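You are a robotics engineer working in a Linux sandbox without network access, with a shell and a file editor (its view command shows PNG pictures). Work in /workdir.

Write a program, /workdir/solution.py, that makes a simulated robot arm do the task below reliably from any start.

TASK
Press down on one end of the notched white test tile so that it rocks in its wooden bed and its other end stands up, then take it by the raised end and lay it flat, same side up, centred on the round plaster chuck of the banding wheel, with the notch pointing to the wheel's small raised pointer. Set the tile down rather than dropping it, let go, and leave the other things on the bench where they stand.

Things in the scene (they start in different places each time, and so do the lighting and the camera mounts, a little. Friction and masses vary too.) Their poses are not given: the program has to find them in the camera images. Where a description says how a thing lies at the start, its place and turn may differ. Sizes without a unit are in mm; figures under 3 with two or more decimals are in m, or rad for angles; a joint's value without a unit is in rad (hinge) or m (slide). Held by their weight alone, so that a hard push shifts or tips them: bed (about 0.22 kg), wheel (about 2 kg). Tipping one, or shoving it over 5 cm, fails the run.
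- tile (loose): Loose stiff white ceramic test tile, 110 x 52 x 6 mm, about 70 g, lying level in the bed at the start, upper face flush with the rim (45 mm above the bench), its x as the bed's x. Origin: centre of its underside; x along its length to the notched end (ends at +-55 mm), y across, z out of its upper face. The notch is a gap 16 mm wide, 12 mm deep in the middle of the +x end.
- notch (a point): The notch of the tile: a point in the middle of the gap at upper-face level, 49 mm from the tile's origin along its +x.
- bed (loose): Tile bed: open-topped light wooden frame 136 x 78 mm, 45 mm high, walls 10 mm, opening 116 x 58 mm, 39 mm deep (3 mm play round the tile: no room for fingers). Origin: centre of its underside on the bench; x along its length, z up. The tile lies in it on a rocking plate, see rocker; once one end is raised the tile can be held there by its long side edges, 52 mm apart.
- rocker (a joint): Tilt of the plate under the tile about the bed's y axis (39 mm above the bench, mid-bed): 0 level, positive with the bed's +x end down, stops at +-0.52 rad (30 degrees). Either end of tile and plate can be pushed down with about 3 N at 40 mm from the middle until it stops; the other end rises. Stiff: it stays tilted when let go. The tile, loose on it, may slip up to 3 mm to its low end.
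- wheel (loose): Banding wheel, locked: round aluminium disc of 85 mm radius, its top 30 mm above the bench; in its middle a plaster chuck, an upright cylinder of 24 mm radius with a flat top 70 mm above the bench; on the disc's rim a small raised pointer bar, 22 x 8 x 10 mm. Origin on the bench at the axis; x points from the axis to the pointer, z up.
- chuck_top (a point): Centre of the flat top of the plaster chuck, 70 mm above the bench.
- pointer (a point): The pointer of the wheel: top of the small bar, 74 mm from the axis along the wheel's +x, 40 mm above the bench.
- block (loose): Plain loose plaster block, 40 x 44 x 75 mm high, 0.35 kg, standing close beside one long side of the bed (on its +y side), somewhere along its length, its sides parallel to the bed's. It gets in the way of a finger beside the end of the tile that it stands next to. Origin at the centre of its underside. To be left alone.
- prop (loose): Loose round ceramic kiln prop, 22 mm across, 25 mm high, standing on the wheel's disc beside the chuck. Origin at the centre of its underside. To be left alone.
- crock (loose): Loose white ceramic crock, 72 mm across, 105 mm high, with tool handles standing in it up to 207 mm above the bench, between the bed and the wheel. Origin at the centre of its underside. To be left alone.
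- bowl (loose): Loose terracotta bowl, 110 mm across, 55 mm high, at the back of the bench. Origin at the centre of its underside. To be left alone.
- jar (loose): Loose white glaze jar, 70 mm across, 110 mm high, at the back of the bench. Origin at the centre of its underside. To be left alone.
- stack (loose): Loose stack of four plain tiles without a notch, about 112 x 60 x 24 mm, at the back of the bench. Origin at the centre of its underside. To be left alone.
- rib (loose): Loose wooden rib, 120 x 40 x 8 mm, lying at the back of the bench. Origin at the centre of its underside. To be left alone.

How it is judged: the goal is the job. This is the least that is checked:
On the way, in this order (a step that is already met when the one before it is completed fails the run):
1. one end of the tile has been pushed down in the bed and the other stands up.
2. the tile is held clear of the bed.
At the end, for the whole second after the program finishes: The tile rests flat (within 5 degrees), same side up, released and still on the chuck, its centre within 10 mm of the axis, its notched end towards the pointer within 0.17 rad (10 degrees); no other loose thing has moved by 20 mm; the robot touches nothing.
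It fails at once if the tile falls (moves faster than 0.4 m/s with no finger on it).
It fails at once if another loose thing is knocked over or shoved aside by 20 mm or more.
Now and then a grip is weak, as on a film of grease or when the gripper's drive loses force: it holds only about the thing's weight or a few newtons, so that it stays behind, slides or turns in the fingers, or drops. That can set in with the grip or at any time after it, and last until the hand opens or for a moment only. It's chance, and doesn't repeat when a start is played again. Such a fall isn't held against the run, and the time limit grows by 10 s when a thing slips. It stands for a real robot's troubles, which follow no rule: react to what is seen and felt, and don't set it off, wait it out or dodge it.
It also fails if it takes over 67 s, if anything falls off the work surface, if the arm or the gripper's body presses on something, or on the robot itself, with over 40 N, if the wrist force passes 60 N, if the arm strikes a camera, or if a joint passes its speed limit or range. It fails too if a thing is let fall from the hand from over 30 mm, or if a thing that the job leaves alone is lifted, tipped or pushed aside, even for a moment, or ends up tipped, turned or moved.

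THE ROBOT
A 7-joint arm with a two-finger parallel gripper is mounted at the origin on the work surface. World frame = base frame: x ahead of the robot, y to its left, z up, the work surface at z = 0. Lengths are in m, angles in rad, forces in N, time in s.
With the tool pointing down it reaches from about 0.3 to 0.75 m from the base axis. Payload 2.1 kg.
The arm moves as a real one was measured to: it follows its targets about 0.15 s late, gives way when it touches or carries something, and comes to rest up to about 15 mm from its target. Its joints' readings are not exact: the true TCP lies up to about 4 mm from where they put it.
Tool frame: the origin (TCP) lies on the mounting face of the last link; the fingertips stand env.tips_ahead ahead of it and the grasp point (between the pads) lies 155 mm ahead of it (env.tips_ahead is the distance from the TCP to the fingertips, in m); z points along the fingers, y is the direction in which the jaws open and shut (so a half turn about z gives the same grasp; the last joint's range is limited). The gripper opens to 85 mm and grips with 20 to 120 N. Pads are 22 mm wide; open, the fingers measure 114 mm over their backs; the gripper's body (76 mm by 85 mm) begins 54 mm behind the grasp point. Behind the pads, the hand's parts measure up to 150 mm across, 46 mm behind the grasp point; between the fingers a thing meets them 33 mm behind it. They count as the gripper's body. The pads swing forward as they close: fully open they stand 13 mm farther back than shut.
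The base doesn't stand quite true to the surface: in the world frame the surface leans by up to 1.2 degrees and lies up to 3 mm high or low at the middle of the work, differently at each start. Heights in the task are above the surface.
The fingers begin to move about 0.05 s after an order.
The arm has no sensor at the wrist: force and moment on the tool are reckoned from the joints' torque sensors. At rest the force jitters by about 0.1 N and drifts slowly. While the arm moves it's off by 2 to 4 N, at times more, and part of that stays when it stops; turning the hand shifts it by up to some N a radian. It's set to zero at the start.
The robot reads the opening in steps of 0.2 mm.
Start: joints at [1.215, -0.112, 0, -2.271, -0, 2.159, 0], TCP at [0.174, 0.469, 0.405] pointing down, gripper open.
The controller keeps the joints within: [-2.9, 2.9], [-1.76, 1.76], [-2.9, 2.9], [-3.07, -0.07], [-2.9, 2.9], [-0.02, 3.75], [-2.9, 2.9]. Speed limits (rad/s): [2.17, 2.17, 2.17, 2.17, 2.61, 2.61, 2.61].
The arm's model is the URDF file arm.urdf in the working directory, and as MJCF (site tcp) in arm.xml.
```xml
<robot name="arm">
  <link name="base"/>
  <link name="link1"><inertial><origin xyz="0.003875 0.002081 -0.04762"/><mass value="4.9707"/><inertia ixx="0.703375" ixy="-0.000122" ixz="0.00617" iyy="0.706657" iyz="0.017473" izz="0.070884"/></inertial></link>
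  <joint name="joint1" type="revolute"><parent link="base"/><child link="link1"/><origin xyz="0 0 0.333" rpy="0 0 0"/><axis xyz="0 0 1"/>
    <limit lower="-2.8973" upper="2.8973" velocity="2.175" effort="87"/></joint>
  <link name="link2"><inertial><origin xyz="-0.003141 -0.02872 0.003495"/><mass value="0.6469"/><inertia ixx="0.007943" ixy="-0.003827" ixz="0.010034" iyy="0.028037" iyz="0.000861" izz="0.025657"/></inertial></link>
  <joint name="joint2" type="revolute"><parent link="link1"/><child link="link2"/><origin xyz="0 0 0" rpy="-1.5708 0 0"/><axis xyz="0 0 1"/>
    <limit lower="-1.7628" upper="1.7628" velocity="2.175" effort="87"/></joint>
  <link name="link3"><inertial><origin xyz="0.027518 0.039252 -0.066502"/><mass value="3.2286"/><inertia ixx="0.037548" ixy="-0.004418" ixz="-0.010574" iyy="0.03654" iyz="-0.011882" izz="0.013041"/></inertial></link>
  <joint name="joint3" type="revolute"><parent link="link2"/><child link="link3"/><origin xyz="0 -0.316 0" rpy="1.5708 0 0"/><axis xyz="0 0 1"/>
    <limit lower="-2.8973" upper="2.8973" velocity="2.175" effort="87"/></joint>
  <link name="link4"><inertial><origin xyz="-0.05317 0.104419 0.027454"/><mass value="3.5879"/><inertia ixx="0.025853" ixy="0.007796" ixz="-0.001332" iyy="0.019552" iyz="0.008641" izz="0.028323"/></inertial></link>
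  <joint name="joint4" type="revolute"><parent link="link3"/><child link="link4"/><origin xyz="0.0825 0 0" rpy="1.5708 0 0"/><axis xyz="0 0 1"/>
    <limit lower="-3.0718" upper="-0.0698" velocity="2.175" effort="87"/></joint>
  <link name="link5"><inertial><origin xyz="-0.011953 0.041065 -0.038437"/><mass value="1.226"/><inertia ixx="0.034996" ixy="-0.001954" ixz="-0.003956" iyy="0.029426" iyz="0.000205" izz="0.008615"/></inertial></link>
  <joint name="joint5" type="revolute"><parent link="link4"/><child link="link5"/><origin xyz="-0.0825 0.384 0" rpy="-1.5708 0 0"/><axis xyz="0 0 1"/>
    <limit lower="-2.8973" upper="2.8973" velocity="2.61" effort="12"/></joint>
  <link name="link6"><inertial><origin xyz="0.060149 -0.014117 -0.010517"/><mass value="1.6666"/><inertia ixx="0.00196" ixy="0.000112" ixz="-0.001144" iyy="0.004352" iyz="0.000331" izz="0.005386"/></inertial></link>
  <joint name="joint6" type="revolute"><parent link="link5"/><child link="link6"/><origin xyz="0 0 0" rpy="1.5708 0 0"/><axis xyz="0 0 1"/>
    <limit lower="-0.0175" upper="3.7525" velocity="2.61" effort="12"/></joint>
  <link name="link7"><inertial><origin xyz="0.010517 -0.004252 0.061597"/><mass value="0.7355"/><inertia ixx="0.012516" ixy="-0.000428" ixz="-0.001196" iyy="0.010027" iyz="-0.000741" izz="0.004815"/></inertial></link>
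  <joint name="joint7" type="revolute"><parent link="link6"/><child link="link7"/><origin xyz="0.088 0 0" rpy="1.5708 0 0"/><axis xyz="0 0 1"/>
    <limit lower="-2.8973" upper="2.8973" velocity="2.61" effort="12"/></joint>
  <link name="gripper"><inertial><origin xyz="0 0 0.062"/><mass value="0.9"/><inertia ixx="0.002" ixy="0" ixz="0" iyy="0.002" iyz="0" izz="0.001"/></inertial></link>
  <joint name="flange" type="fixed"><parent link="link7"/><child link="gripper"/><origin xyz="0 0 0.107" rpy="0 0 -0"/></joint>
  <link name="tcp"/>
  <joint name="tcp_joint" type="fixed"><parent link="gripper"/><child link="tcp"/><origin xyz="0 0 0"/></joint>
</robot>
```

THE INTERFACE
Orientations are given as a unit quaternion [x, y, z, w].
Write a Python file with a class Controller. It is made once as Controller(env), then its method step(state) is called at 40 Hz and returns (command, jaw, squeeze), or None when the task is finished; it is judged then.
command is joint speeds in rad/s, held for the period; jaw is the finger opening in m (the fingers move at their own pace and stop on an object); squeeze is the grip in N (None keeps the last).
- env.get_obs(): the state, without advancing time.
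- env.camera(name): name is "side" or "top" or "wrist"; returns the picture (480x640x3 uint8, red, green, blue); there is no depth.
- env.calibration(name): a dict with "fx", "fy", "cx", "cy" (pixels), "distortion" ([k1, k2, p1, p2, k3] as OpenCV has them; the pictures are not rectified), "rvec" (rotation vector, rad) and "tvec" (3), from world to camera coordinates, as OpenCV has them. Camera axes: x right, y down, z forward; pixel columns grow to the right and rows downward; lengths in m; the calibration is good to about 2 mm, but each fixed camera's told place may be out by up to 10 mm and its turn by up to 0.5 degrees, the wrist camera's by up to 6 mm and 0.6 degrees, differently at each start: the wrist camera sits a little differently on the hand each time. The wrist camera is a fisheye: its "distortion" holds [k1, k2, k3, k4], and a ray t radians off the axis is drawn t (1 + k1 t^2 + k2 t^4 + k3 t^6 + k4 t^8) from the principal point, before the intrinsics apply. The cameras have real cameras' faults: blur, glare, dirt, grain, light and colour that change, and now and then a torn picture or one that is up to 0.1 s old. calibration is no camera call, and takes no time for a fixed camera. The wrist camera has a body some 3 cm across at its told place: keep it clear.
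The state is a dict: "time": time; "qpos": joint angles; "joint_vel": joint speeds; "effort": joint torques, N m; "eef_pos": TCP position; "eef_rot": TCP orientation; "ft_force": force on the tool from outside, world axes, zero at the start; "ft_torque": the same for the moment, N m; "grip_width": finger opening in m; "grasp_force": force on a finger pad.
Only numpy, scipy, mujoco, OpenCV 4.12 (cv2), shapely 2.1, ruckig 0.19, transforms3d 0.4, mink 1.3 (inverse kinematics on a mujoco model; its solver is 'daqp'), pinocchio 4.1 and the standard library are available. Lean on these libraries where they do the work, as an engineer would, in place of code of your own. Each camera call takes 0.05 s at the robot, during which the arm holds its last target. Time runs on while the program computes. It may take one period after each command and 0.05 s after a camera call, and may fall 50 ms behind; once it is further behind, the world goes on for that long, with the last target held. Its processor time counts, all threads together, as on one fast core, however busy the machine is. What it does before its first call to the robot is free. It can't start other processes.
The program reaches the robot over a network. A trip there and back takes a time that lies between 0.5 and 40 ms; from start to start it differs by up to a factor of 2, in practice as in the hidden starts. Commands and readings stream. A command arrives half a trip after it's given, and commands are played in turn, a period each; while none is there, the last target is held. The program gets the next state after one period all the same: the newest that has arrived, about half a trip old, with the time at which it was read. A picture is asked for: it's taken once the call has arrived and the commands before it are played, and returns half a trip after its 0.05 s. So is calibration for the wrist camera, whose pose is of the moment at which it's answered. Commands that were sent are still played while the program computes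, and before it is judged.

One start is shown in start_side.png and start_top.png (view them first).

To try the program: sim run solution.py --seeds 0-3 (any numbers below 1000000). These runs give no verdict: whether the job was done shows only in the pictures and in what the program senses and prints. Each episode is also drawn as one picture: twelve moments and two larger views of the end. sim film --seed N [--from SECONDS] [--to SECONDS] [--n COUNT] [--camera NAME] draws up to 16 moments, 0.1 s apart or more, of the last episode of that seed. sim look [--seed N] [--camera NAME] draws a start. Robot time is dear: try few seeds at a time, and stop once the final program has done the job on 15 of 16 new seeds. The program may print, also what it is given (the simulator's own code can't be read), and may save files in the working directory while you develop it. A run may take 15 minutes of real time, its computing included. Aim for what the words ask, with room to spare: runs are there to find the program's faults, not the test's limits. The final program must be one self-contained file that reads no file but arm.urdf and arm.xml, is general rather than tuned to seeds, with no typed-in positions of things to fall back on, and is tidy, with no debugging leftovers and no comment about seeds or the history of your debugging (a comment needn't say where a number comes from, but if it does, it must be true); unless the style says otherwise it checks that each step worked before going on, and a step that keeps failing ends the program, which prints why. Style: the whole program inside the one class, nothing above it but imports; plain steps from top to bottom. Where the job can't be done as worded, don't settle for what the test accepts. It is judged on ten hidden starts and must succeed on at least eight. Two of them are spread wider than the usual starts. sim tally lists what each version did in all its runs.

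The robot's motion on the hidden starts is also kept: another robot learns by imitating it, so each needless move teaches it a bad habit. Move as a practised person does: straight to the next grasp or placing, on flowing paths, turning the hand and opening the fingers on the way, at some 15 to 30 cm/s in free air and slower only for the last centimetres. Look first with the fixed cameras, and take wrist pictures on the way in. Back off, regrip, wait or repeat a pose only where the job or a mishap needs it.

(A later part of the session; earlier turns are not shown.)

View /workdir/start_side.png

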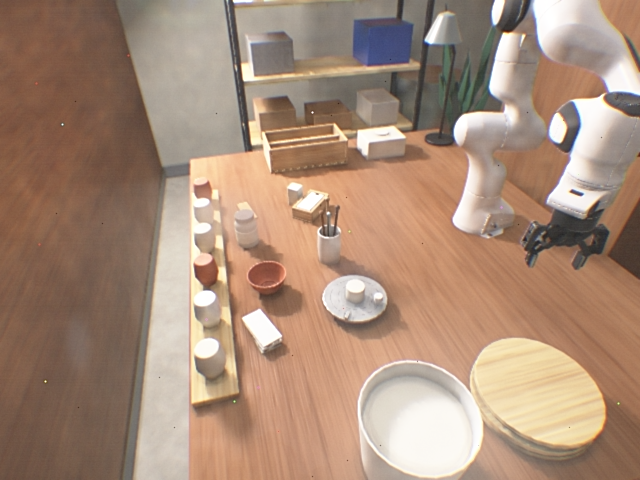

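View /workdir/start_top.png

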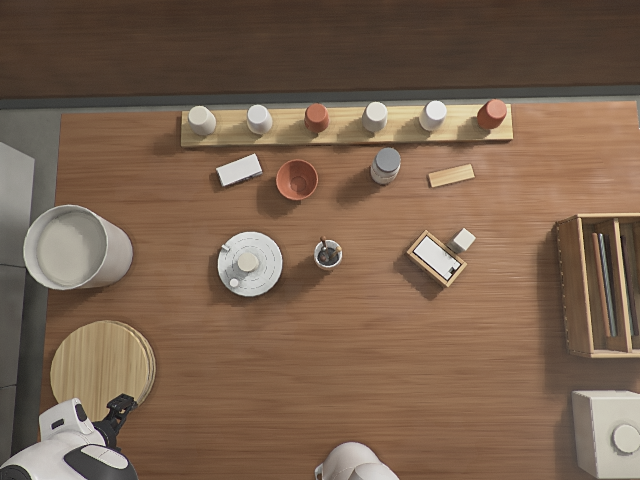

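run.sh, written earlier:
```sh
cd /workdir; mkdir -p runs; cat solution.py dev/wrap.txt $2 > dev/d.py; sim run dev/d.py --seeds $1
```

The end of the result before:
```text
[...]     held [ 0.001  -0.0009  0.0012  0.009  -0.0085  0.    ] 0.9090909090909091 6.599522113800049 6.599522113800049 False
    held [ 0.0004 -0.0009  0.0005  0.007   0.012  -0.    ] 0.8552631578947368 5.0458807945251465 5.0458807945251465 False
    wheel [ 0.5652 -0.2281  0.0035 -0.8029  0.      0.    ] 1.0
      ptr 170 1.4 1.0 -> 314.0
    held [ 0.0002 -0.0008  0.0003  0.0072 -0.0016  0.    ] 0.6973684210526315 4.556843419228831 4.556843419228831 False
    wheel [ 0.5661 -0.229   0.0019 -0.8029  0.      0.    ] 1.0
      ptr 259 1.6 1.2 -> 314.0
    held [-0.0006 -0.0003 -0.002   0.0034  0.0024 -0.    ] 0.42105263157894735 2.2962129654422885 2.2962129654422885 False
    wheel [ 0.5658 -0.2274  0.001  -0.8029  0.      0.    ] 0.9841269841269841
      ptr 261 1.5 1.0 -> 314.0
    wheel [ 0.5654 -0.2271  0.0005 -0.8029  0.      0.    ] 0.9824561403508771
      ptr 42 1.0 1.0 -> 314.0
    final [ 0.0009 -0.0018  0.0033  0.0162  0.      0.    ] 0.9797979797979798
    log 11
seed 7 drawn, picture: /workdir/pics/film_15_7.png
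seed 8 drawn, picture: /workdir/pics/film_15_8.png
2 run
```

```bash
cd /workdir && cat -n solution.py | sed -n 1,420p
```

```bash
cd /workdir && cat -n solution.py | sed -n 420,900p
```

```bash
cd /workdir && cat dev/run.sh dev/wrap.txt dev/inj.txt dev/show.py dev/trk.py dev/bench.py; sim tally; ls pics runs
```

```text
     1	import itertools
     2	from types import SimpleNamespace
     3	
     4	import cv2
     5	import mink
     6	import mujoco
     7	import numpy as np
     8	from scipy.interpolate import BSpline
     9	from scipy.ndimage import gaussian_filter1d, maximum_filter1d
    10	from scipy.spatial.transform import Rotation
    11	
    12	
    13	class Controller:
    14	    """Rocks the tile up in its bed, takes it by the raised end and lays it on the chuck.
    15	
    16	    Poses are 4x4 matrices in the world frame. The hand frame has its origin between the
    17	    fingertips at the tile's width, z up along the hand and y along the jaws. A hand
    18	    "vector" is (x, y, z, yaw, pitch, roll), its yaw unwrapped to suit the last joint.
    19	    """
    20	
    21	    class Mishap(Exception):
    22	        """A step did not work; the tile has to be looked for and taken again."""
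    23	
    24	    class GiveUp(Exception):
    25	        """A step keeps failing."""
    26	
    27	    PERIOD = 0.025
    28	    TILE = np.array([0.110, 0.052, 0.006])
    29	    PIVOT_Z, RIM_Z, ROCK = 0.039, 0.045, 0.52
    30	    DISC_R, DISC_Z, POINTER_Z, CHUCK_R, CHUCK_Z = 0.085, 0.030, 0.040, 0.024, 0.070
    31	    BEVEL = 0.0004                          # rounded edges make things look this much smaller
    32	    BED, BLOCK = np.array([0.136, 0.078, 0.045]), np.array([0.040, 0.044, 0.075])
    33	    PRESS_AT, GRIP_AT = 0.035, 0.042        # from the tile's middle
    34	    PRESS_TO = 0.020                        # hand height, about 10 mm below where the rocker stops it
    35	    OPENING, SQUEEZE = 0.067, 45.0
    36	    CRUISE, ACCEL = 0.28, 0.8
    37	    LEVER = np.array([1, 1, 1, 0.17, 0.25, 0.25])       # metres of path per unit of a hand vector
    38	    JOINT_SPEED = 0.85 * np.array([2.17, 2.17, 2.17, 2.17, 2.61, 2.61, 2.61])
    39	    # The arm's give: springs and dampers in the joints and at the tool, dry friction and a delay.
    40	    JOINT_SPRING, TOOL_SPRING = np.array([40, 30, 47, 18, 33, 22, 8]), np.repeat([700, 11], 3)
    41	    JOINT_DAMPER, TOOL_DAMPER = np.array([4.8, 6, 5, 4.7, 3, 2, 0.7]), np.repeat([36, 1.5], 3)
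    42	    JOINT_FRICTION, DELAY = np.array([0.7, 0.9, 0.65, 0.65, 0.65, 0.58, 0.35]), 0.11
    43	    AROUND = np.array([(1, -1), (1, 1), (-1, 1), (-1, -1), (1, -1)])
    44	    WHITE = np.array([-0.5, 0, 1], np.float32)          # colour mix that sets white off from wood
    45	    PALE = np.array([-0.5, 0.5, 1], np.float32)         # and the tile from the metal disc as well
    46	    RED, GREEN = np.eye(3, dtype=np.float32)[:2]
    47	
    48	    def __init__(self, env):
    49	        cv2.setNumThreads(1)
    50	        self.env = env
    51	        model = mujoco.MjModel.from_xml_path("arm.xml")
    52	        self.arm = mink.Configuration(model)
    53	        self.tool_task = mink.FrameTask("tcp", "site", position_cost=1.0, orientation_cost=1.0)
    54	        self.posture_task = mink.PostureTask(model, cost=0.0)
    55	        self.joint_limits = [mink.ConfigurationLimit(model, min_distance_from_limits=0.05)]
    56	        self.hand_in_tcp = self.frame(z=self.tips_ahead(self.TILE[1]), roll=np.pi)
    57	        self.jaw, self.squeeze = 0.085, self.SQUEEZE
    58	        self.held = None                    # the tile's pose in the hand frame while it is carried
    59	        self.face_down = False
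    60	
    61	        self.state = env.get_obs()
    62	        self.target = self.state["qpos"].copy()
    63	        self.arm.update(self.target)
    64	        self.history = []
    65	        self.rate, self.trim, self.drive = np.zeros((3, 7))
    66	        self.picture_next = False
    67	        self.ref = self.vector(self.hand())
    68	        self.home = self.hand()
    69	        self.script = self.job()
    70	
    71	    def step(self, state):
    72	        self.state = state
    73	        if self.held is not None and self.holds_at_all():
    74	            self.tile = self.hand() @ self.held
    75	        try:
    76	            next(self.script)
    77	        except StopIteration:
    78	            return None
    79	        except self.GiveUp as why:
    80	            print(f"Giving up: {why}")
    81	            return None
    82	        return self.servo(), self.jaw, self.squeeze
    83	
    84	    # ------------------------------------------------------------------ the job
    85	
    86	    def job(self):
    87	        self.calibrate_wrist_camera()
    88	        self.survey()
    89	        for _ in range(5):
    90	            try:
    91	                if self.lies_low_in_bed():
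    92	                    yield from self.rock_tile()
    93	                else:
    94	                    self.grip = self.choose_grip()
    95	                yield from self.take_tile()
    96	                if self.face_down:
    97	                    raise self.Mishap("the tile has to be turned over")
    98	                yield from self.lay_on_chuck()
    99	                yield from self.let_go()
   100	                self.check_tile_on_chuck()
   101	                return
   102	            except self.Mishap as what:
   103	                print(f"{self.state['time']:.1f} s: {what}")
   104	            yield from self.put_tile_down()
   105	            yield from self.find_tile()
   106	        raise self.GiveUp("five tries did not get the tile onto the chuck")
   107	
   108	    def rock_tile(self):
   109	        """Press down the end that the block stands by, with shut fingers, until the rocker stops."""
   110	        press, self.grip = self.choose_rocking()
   111	        self.jaw = 0.0
   112	        heights = []
   113	        yield from self.move(lambda: self.bed @ press, drop=0.17, slow=0.038, creep=0.05, touch=9.0,
   114	                             looks=[-0.21, -0.15, -0.10], look=lambda view: self.sight_bed(view, heights))
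   115	        if self.hand()[2, 3] - self.bed[2, 3] > self.RIM_Z - 0.006:
   116	            raise self.Mishap("the tile's end did not go down")
   117	        self.tile = self.rocked_tile(np.sign(self.grip[0, 3]))
   118	
   119	    def take_tile(self):
   120	        """Straddle the tile's long edges and close on them."""
   121	        bite = self.TILE[2] / 2 - self.grip[2, 3]
   122	        feel = self.frame(z=-0.008 * (bite < 0.004))        # a tile lying flat: feel for what it lies on
   123	        near = self.ref[2] < self.tile[2, 3] + 0.03
   124	        touched = yield from self.move(lambda: feel @ self.tile @ self.grip, rise=0.075 * near, drop=0.055,
   125	                                       slow=0.008 - 2 * feel[2, 3], creep=0.04, touch=5.0, opening=self.OPENING,
   126	                                       looks=[-0.06, -0.03], look=self.sight_lying_tile)
   127	        if touched:                         # make room for the fingertips, which swing forward as they close
   128	            clear = self.frame(z=0.0035) @ self.hand()
   129	            yield from self.move(lambda: clear)
   130	        for _ in range(2):
   131	            self.jaw = 0.0
   132	            yield from self.wait(0.6, until=lambda: self.state["grasp_force"] > 0.8 * self.SQUEEZE)
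   133	            if self.holds_firmly():
   134	                x, _, z, yaw, pitch, _ = self.vector(np.linalg.inv(self.hand()) @ self.tile)
   135	                self.held = self.frame(x, 0, z, np.pi * round(yaw / np.pi), pitch)      # the pads square it up
   136	                self.taken_at = self.hand()
   137	                return
   138	            if self.state["grip_width"] < self.TILE[1] - 0.005:
   139	                break
   140	            self.jaw = self.OPENING
   141	            yield from self.wait(0.3)
   142	        raise self.Mishap("the fingers have no firm hold of the tile")
   143	
   144	    def holds_at_all(self):
   145	        return abs(self.state["grip_width"] - self.TILE[1]) < 0.005
   146	
   147	    def holds_firmly(self):
   148	        return self.holds_at_all() and self.state["grasp_force"] > 0.3 * self.SQUEEZE
   149	
   150	    def lay_on_chuck(self):
   151	        """Carry the tile to the wheel, watching it on the way, and lower it until the chuck bears it."""
   152	        heights = []
   153	
   154	        def look(view):
   155	            if self.sight_held_tile(view):
   156	                raise self.Mishap("the tile has turned in the fingers")
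   157	            if np.linalg.norm(view.hand[:2, 3] - self.wheel[:2, 3]) < 0.16:
   158	                self.sight_wheel(view, view.hand @ self.held, heights)
   159	
   160	        for _ in range(3):
   161	            to_go = np.linalg.norm(self.ref[:2] - self.wheel[:2, 3])
   162	            try:
   163	                yield from self.move(
   164	                    lambda: self.frame(z=-0.012) @ self.lay_pose(self.held), rise=max(0.165 - self.ref[2], 0), drop=0.14,
   165	                    slow=0.022, creep=0.03, touch=3.5, look=look,
   166	                    looks=[0.03, *np.arange(0.10, to_go - 0.02, 0.14), -0.20, -0.135, -0.08])
   167	                return
   168	            except self.Mishap:
   169	                if not (yield from self.can_carry_on()):
   170	                    raise
   171	        raise self.Mishap("the tile keeps turning in the fingers")
   172	
   173	    def let_go(self):
   174	        self.jaw, self.squeeze, self.held = self.OPENING, self.SQUEEZE, None
   175	        yield from self.wait(0.5, until=lambda: self.state["grip_width"] > self.TILE[1] + 0.006)
   176	        clear = self.frame(z=0.07) @ self.frame(*self.ref)
   177	        yield from self.move(lambda: clear)
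   178	        yield from self.wait(self.DELAY)
   179	
   180	    def check_tile_on_chuck(self):
   181	        view = self.wrist_view()
   182	        self.sight_wheel(view, self.tile, [])
   183	        wanted = self.wheel @ self.frame(z=self.CHUCK_Z)
   184	        laid = self.frame(*self.tile[:2, 3], wanted[2, 3], self.vector(self.tile)[3])
   185	        poses = [laid @ self.frame(*shift) for shift in self.grid(0.004, 0.002)]
   186	        pale = self.channel(view.image, self.PALE)
   187	        tile, support = max((self.fit_tile(view, image, poses, [0.003, 0.003, 0.002, 0.03, 0, 0]) for image in (pale, -pale)),
   188	                            key=lambda result: result[1])
   189	        print('final', self.vector(np.linalg.inv(wanted) @ tile, free=True), support)
   190	        if support < 0.6:
   191	            tile = self.spot_tile(view, laid[:2, 3], 0.15)
   192	        if tile is None:
   193	            print("The tile was set down on the chuck, but the last picture is too poor to confirm it.")
   194	            return
   195	        x, y, z, yaw, _, _ = self.vector(np.linalg.inv(wanted) @ tile, free=True)
   196	        if np.hypot(x, y) > 0.008 or abs(yaw) > 0.14 or z < -0.015:
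   197	            raise self.Mishap("the tile does not lie true on the chuck")
   198	
   199	    # ------------------------------------------------------------------ after a mishap
   200	
   201	    def can_carry_on(self):
   202	        """Whether a tile that has turned in the fingers can still be laid level as it is now held."""
   203	        yield from self.wait(0.15)
   204	        if not self.holds_firmly():
   205	            return False
   206	        self.sight_held_tile(self.wrist_view())
   207	        lay = self.lay_pose(self.held)
   208	        return (not self.half_out_of_bed() and lay[2, 2] > np.cos(0.7) and abs(self.held[0, 3]) < 0.048
   209	                and self.room_cost(lay, self.OPENING) < 3)
   210	
   211	    def put_tile_down(self):
   212	        """Get a badly held tile out of the hand: back where it came from, or else flat on the bench."""
   213	        if self.held is not None:
   214	            yield from self.wait(0.7, until=lambda: self.holds_at_all() or self.state["grip_width"] < 0.003)
   215	            if self.state["grip_width"] < 0.003:
   216	                self.held = None
   217	            elif self.half_out_of_bed() and not self.face_down:
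   218	                yield from self.move(lambda: self.taken_at, slow=0.03, creep=0.06, touch=5.0)
   219	            else:
   220	                yield from self.lay_on_bench()
   221	        if self.ref[2] < 0.12:
   222	            yield from self.let_go()
   223	
   224	    def lay_on_bench(self):
   225	        """Stand a hanging tile's free end on the bench and swing the hand down about it, right side up."""
   226	        ends = self.apply(self.held, np.outer((-1, 1), (self.TILE[0] / 2, 0, 0))) - [0, 0, 0.005]
   227	        free = max(ends, key=np.linalg.norm)
   228	        length = np.linalg.norm(free)
   229	        side = np.sign(free[0] * self.held[2, 2] - free[2] * self.held[0, 2])     # where the free end will point
   230	        droop = np.arctan2(-free[2], side * free[0])
   231	        if self.face_down and droop > 0.6:
   232	            side, droop = -side, np.pi - droop
   233	        lean = np.clip(droop - 1.0, 0.2, 0.8)
   234	
   235	        def swing(spot):
   236	            return [spot @ self.frame(side * length * (0.5 - np.cos(angle)), 0, length * np.sin(angle) - 0.004,
   237	                                      pitch=-side * np.interp(angle, (0.2, 0.9), (0.15, lean)))
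   238	                    for angle in np.linspace(np.pi / 2, 0, 60)]
   239	
   240	        def cost(spot):
   241	            arc = swing(spot)
   242	            cloud = np.concatenate([self.apply(pose, points) for pose in arc[::29]])
   243	            room = min(self.crock_distance(cloud).min(), self.solid_distance(spot[:3, 3]) - 0.07)
   244	            return np.linalg.norm(spot[:2, 3] - self.ref[:2]) + 20 * max(0.04 - room, 0)
   245	
   246	        points = self.hand_points(self.TILE[1])[::3]
   247	        spot = min((self.frame(x, y, self.bed[2, 3], np.clip(self.ref[3], *np.arctan2(y, x) + np.array([-2.3, 2.3])))
   248	                    for x in np.arange(0.33, 0.54, 0.04) for y in np.arange(-0.32, 0.33, 0.04) if np.hypot(x, y) > 0.36), key=cost)
   249	        arc = swing(spot)
   250	        yield from self.move(lambda: arc[0], rise=max(0.21 - self.ref[2], 0.01), drop=0.10, slow=0.012, creep=0.04, touch=4.0)
   251	        self.squeeze = 20.0                 # lets the tile turn between the pads
   252	        path = np.array([self.vector(pose, self.ref[3], free=True) for pose in arc])
   253	        path += np.outer(np.linspace(1, 0, len(path)), self.ref - path[0])
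   254	        yield from self.follow(path, slow=0.025, creep=0.03, touch=8.0, cruise=0.12)
   255	        heading = np.pi * (side * free @ self.held[:3, 0] < 0)
   256	        self.face_down ^= bool(np.cos(heading) * self.held[1, 1] < 0)
   257	        self.tile, self.held = spot @ self.frame(yaw=heading), None
   258	
   259	    def find_tile(self):
   260	        """Look for the tile where it was last known to be, then wider, then with the top camera."""
   261	        spot = self.tile[:2, 3]
   262	        for height in (0.15, 0.27, None):
   263	            if height is None:
   264	                yield from self.move(lambda: self.home, rise=0.02, drop=0.02)
   265	                tile = self.spot_tile(self.top_view(), spot, 0.35)
   266	                if tile is None:
   267	                    break
   268	                spot, height = tile[:2, 3], 0.27
   269	            yaw = np.clip(self.ref[3], *np.arctan2(spot[1], spot[0]) + np.array([-2.3, 2.3]))
   270	            over = self.frame(*spot, height, yaw) @ self.frame(0.04)
   271	            if self.room_cost(over, 0.085) > 1 and height < 0.2:
   272	                continue
   273	            self.jaw = 0.085
   274	            yield from self.move(lambda: over, rise=max(0.15 - self.ref[2], 0.01), drop=0.01)
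   275	            yield from self.wait(0.25)
   276	            view = self.wrist_view()
   277	            tile = self.spot_tile(view, spot, height)
   278	            if tile is not None:
   279	                # A falling tile tumbles about the line between the pads, so that line tells which side is up.
   280	                self.face_down ^= bool(tile[:3, 1] @ self.tile[:3, 1] < 0)
   281	                self.tile = tile
   282	                print('found', self.vector(tile), self.face_down)
   283	                return
   284	        raise self.GiveUp("the tile is nowhere to be seen")
   285	
   286	    # ------------------------------------------------------------------ where the hand has to be
   287	
   288	    def rocked_tile(self, end):
   289	        """The tile with that end (+1 or -1) up, slipped a little towards the other."""
   290	        return self.bed @ self.frame(z=self.PIVOT_Z, pitch=-end * self.ROCK) @ self.frame(-end * 0.003, yaw=self.turned_in_bed())
   291	
   292	    def turned_in_bed(self):
   293	        return np.pi * (self.tile[:3, 0] @ self.bed[:3, 0] < 0)
   294	
   295	    def lies_low_in_bed(self):
   296	        x, y, z, yaw, pitch, _ = self.vector(np.linalg.inv(self.bed) @ self.tile)
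   297	        return np.hypot(x, y) < 0.012 and z < self.RIM_Z and abs(np.sin(yaw)) < 0.1 and abs(pitch) < 0.38
   298	
   299	    def half_out_of_bed(self):
   300	        corners = self.apply(self.hand() @ self.held, self.box_corners(self.TILE))
   301	        return (self.box_distance(corners, self.bed, self.BED).min() < 0.005
   302	                and np.linalg.norm(self.hand()[:2, 3] - self.taken_at[:2, 3]) < 0.02)
   303	
   304	    def grip_on_tile(self, along, lean, bite, flip):
   305	        """The hand in the tile's frame, its fingertips `bite` past the middle of the tile's thickness."""
   306	        return self.frame(along, 0, self.TILE[2] / 2, pitch=lean) @ self.frame(z=-bite, yaw=flip)
   307	
   308	    def lay_pose(self, held):
   309	        return self.wheel @ self.frame(z=self.CHUCK_Z) @ np.linalg.inv(held)
   310	
   311	    def choose_rocking(self):
   312	        """The press (in the bed's frame) and the grip that leave most room for least turning."""
   313	        block_x = (np.linalg.inv(self.bed) @ self.block)[0, 3]
   314	        plans = []
   315	        for end, flip in itertools.product([end for end in (1, -1) if end * block_x < 0.004], (0, np.pi)):
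   316	            tile, way = self.rocked_tile(end), end * np.cos(self.turned_in_bed())
   317	            grip_cost, grip = min(((self.grip_cost(tile, grip) + 2 * abs(lean - 0.26), grip)
   318	                                   for lean in (0.52, 0.39, 0.26, 0.13)
   319	                                   for grip in [self.grip_on_tile(way * self.GRIP_AT, way * lean, 0.0095, flip)]),
   320	                                  key=lambda option: option[0])
   321	            grip_yaw = self.vector(tile @ grip)[3]
   322	            for lean, roll, twist in itertools.product((0, 0.26), (0, -0.17, 0.17), (0, -0.8, 0.8, -1.57, 1.57)):
   323	                press = (self.frame(-end * self.PRESS_AT, 0, self.PRESS_TO, 0, end * lean, roll)
   324	                         @ self.frame(yaw=flip + twist + self.turned_in_bed()))
   325	                yaw = self.vector(self.bed @ press)[3]
   326	                cost = (grip_cost + self.room_cost(self.bed @ press, 0.0) + abs(yaw - self.ref[3]) + 2.5 * abs(yaw - grip_yaw)
   327	                        + lean + 3 * abs(roll))
   328	                plans.append((cost, press, grip))
   329	        return min(plans, key=lambda plan: plan[0])[1:]
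   330	
   331	    def choose_grip(self):
   332	        """A grip on a tile that lies anyhow, with the fingers clear of what it lies on."""
   333	        holds = [(0, 0, 0.002), (0.02, 0, 0.002), *itertools.product([self.GRIP_AT], (0, 0.26, 0.52), (0.0095, 0.005, 0.002))]
   334	        holds.append((self.GRIP_AT, 0.8, -0.005))
   335	        fingers = self.hand_points(self.OPENING)
   336	        options = []
   337	        for (along, lean, bite), end, flip in itertools.product(holds, (1, -1), (0, np.pi)):
   338	            grip = self.grip_on_tile(end * along, end * lean, bite, flip)
   339	            points = self.apply(self.tile @ grip, fingers)
   340	            room = min(self.solid_distance(points).min(), points[:, 2].min() - min(self.tile[2, 3], self.bed[2, 3]))
   341	            cost = (1500 * max(0.003 - room, 0) - 200 * max(bite, 0.002) + 20 * along + 4 * (1 - (self.tile @ grip)[2, 2])
   342	                    + 0.5 * abs(self.vector(self.tile @ grip)[3] - self.ref[3]))
   343	            if self.face_down:
   344	                cost += self.room_cost(self.tile @ grip, self.OPENING) + 8 * (lean < 0.8)
   345	                cost += 8 * (points[-27:, 2].min() < self.tile[2, 3] + 0.05)
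   346	            else:
   347	                cost += self.grip_cost(self.tile, grip) + 20 * (lean > 0.6)
   348	            options.append((cost, grip))
   349	        return min(options, key=lambda option: option[0])[1]
   350	
   351	    def grip_cost(self, tile, grip):
   352	        take, lay = tile @ grip, self.lay_pose(np.linalg.inv(grip))
   353	        tile_hidden = grip[0, 3] * grip[0, 0] < 0           # behind the fingers, seen from the wrist camera
   354	        return (self.room_cost(take, self.OPENING) + self.room_cost(lay, self.OPENING)
   355	                + abs(self.vector(lay)[3] - self.vector(take)[3]) + tile_hidden)
   356	
   357	    def room_cost(self, pose, opening):
   358	        """Penalty, in radians of turning, for a hand pose near the crock, the block or the arm's limits."""
   359	        x, y, _, yaw, _, _ = self.vector(pose)
   360	        bearing = np.arctan2(y, x)
   361	        points = self.apply(pose, self.part_points(self.hand_parts(opening)))
   362	        wrist = self.apply(pose, np.array([0, 0, 0.277])) - [0.088 * np.cos(bearing), 0.088 * np.sin(bearing), 0.333]
   363	        sixth = 3.0 - np.hypot(x, y) - 1.2 * pose[:2, 2] @ (np.cos(bearing), np.sin(bearing))   # roughly; singular at pi
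   364	        return (12 * max(abs(yaw - bearing) - 2.55, 0) + 8 * max(sixth - 2.75, 0) + 150 * max(np.linalg.norm(wrist) - 0.66, 0)
   365	                + 16 * max(1 - self.crock_distance(points).min() / 0.035, 0) ** 2
   366	                + 16 * max(1 - self.box_distance(points, self.block, self.BLOCK).min() / 0.012, 0) ** 2)
   367	
   368	    # ------------------------------------------------------------------ first look
   369	
   370	    def calibrate_wrist_camera(self):
   371	        """Correct the camera's told place on the hand by where it sees the open fingertips."""
   372	        self.lens = self.env.calibration("wrist")
   373	        self.state = self.env.get_obs()
   374	        self.eye = self.camera_pose(self.lens) @ self.hand()
   375	        half = self.state["grip_width"] / 2
   376	        tip = self.tips_ahead(self.TILE[1]) - self.tips_ahead(2 * half)
   377	        edges = np.concatenate([
   378	            self.polyline([(-0.010, -half - 0.007, 0.008), (-0.010, -half - 0.007, 0), (-0.010, -half, 0),
   379	                           (0.011, -half, 0), (0.011, -half, 0.025)], 0.0015),
   380	            self.polyline([(0.011, half, 0.030), (0.011, half, 0), (-0.010, half, 0),
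   381	                           (-0.010, half + 0.007, 0), (-0.010, half + 0.007, 0.008)], 0.0015)])
   382	        shifts = [self.frame(x, y, tip + z) for x, y, z in self.grid(0.008, 0.001, (-0.005, 0, 0.005))]
   383	        for _ in range(4):
   384	            view = SimpleNamespace(pose=self.eye, lens=self.lens, hidden=None)
   385	            red = self.channel(self.env.camera("wrist"), self.RED)
   386	            seen, support = self.fit(view, red, edges, self.search(view, red, edges, shifts), [0.005] * 3 + [0] * 3)
   387	            if support > 0.5:
   388	                self.eye = self.eye @ seen @ self.frame(z=-tip)
   389	                return
   390	        raise self.GiveUp("the wrist camera does not show the fingertips")
   391	
   392	    def top_view(self):
   393	        lens = self.env.calibration("top")
   394	        a, b, c = (self.env.camera("top") for _ in range(3))
   395	        self.state = self.env.get_obs()
   396	        median = np.maximum(np.minimum(a, b), np.minimum(np.maximum(a, b), c))
   397	        return SimpleNamespace(image=median, pose=self.camera_pose(lens), lens=lens, hidden=None)
   398	
   399	    def survey(self):
   400	        """Find bed, block, wheel and crock in the top picture."""
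   401	        for _ in range(3):
   402	            top = self.top_view()
   403	            smooth = np.log(cv2.GaussianBlur(top.image.astype(np.float32), (0, 0), 0.7) + 10)
   404	            top.light, top.pale = smooth[..., 1].copy(), smooth[..., 2] - smooth[..., 0]
   405	            if self.find_bed(top) and self.find_wheel(top):
   406	                self.find_block(top)
   407	                self.find_crock(top)
   408	                self.tile = self.bed @ self.frame(z=self.PIVOT_Z)
   409	                return
   410	        raise self.GiveUp("the top camera does not show the bed and the wheel")
   411	
   412	    def find_bed(self, top):
   413	        """Match the pattern of rim, dark gap and tile at every turn."""
   414	        matches = self.match_boxes(top, top.light, self.frame(0.55, 0, self.RIM_Z), (0.30, 0.52),
   415	                                   [(0.5, 0.068, 0.039), (-1.0, 0.058, 0.029), (1.2, 0.055, 0.026)])
   416	        score, x, y, yaw = matches[0]
   417	        self.bed, _ = self.fit(top, self.channel(top.image, self.GREEN), self.bed_edges(),
   418	                               self.frame(x, y, 0, yaw), [0.002, 0.002, 0, 0.05, 0, 0], reaches=(1.5, 1.5))
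   419	        return score > 0.4
   420
```

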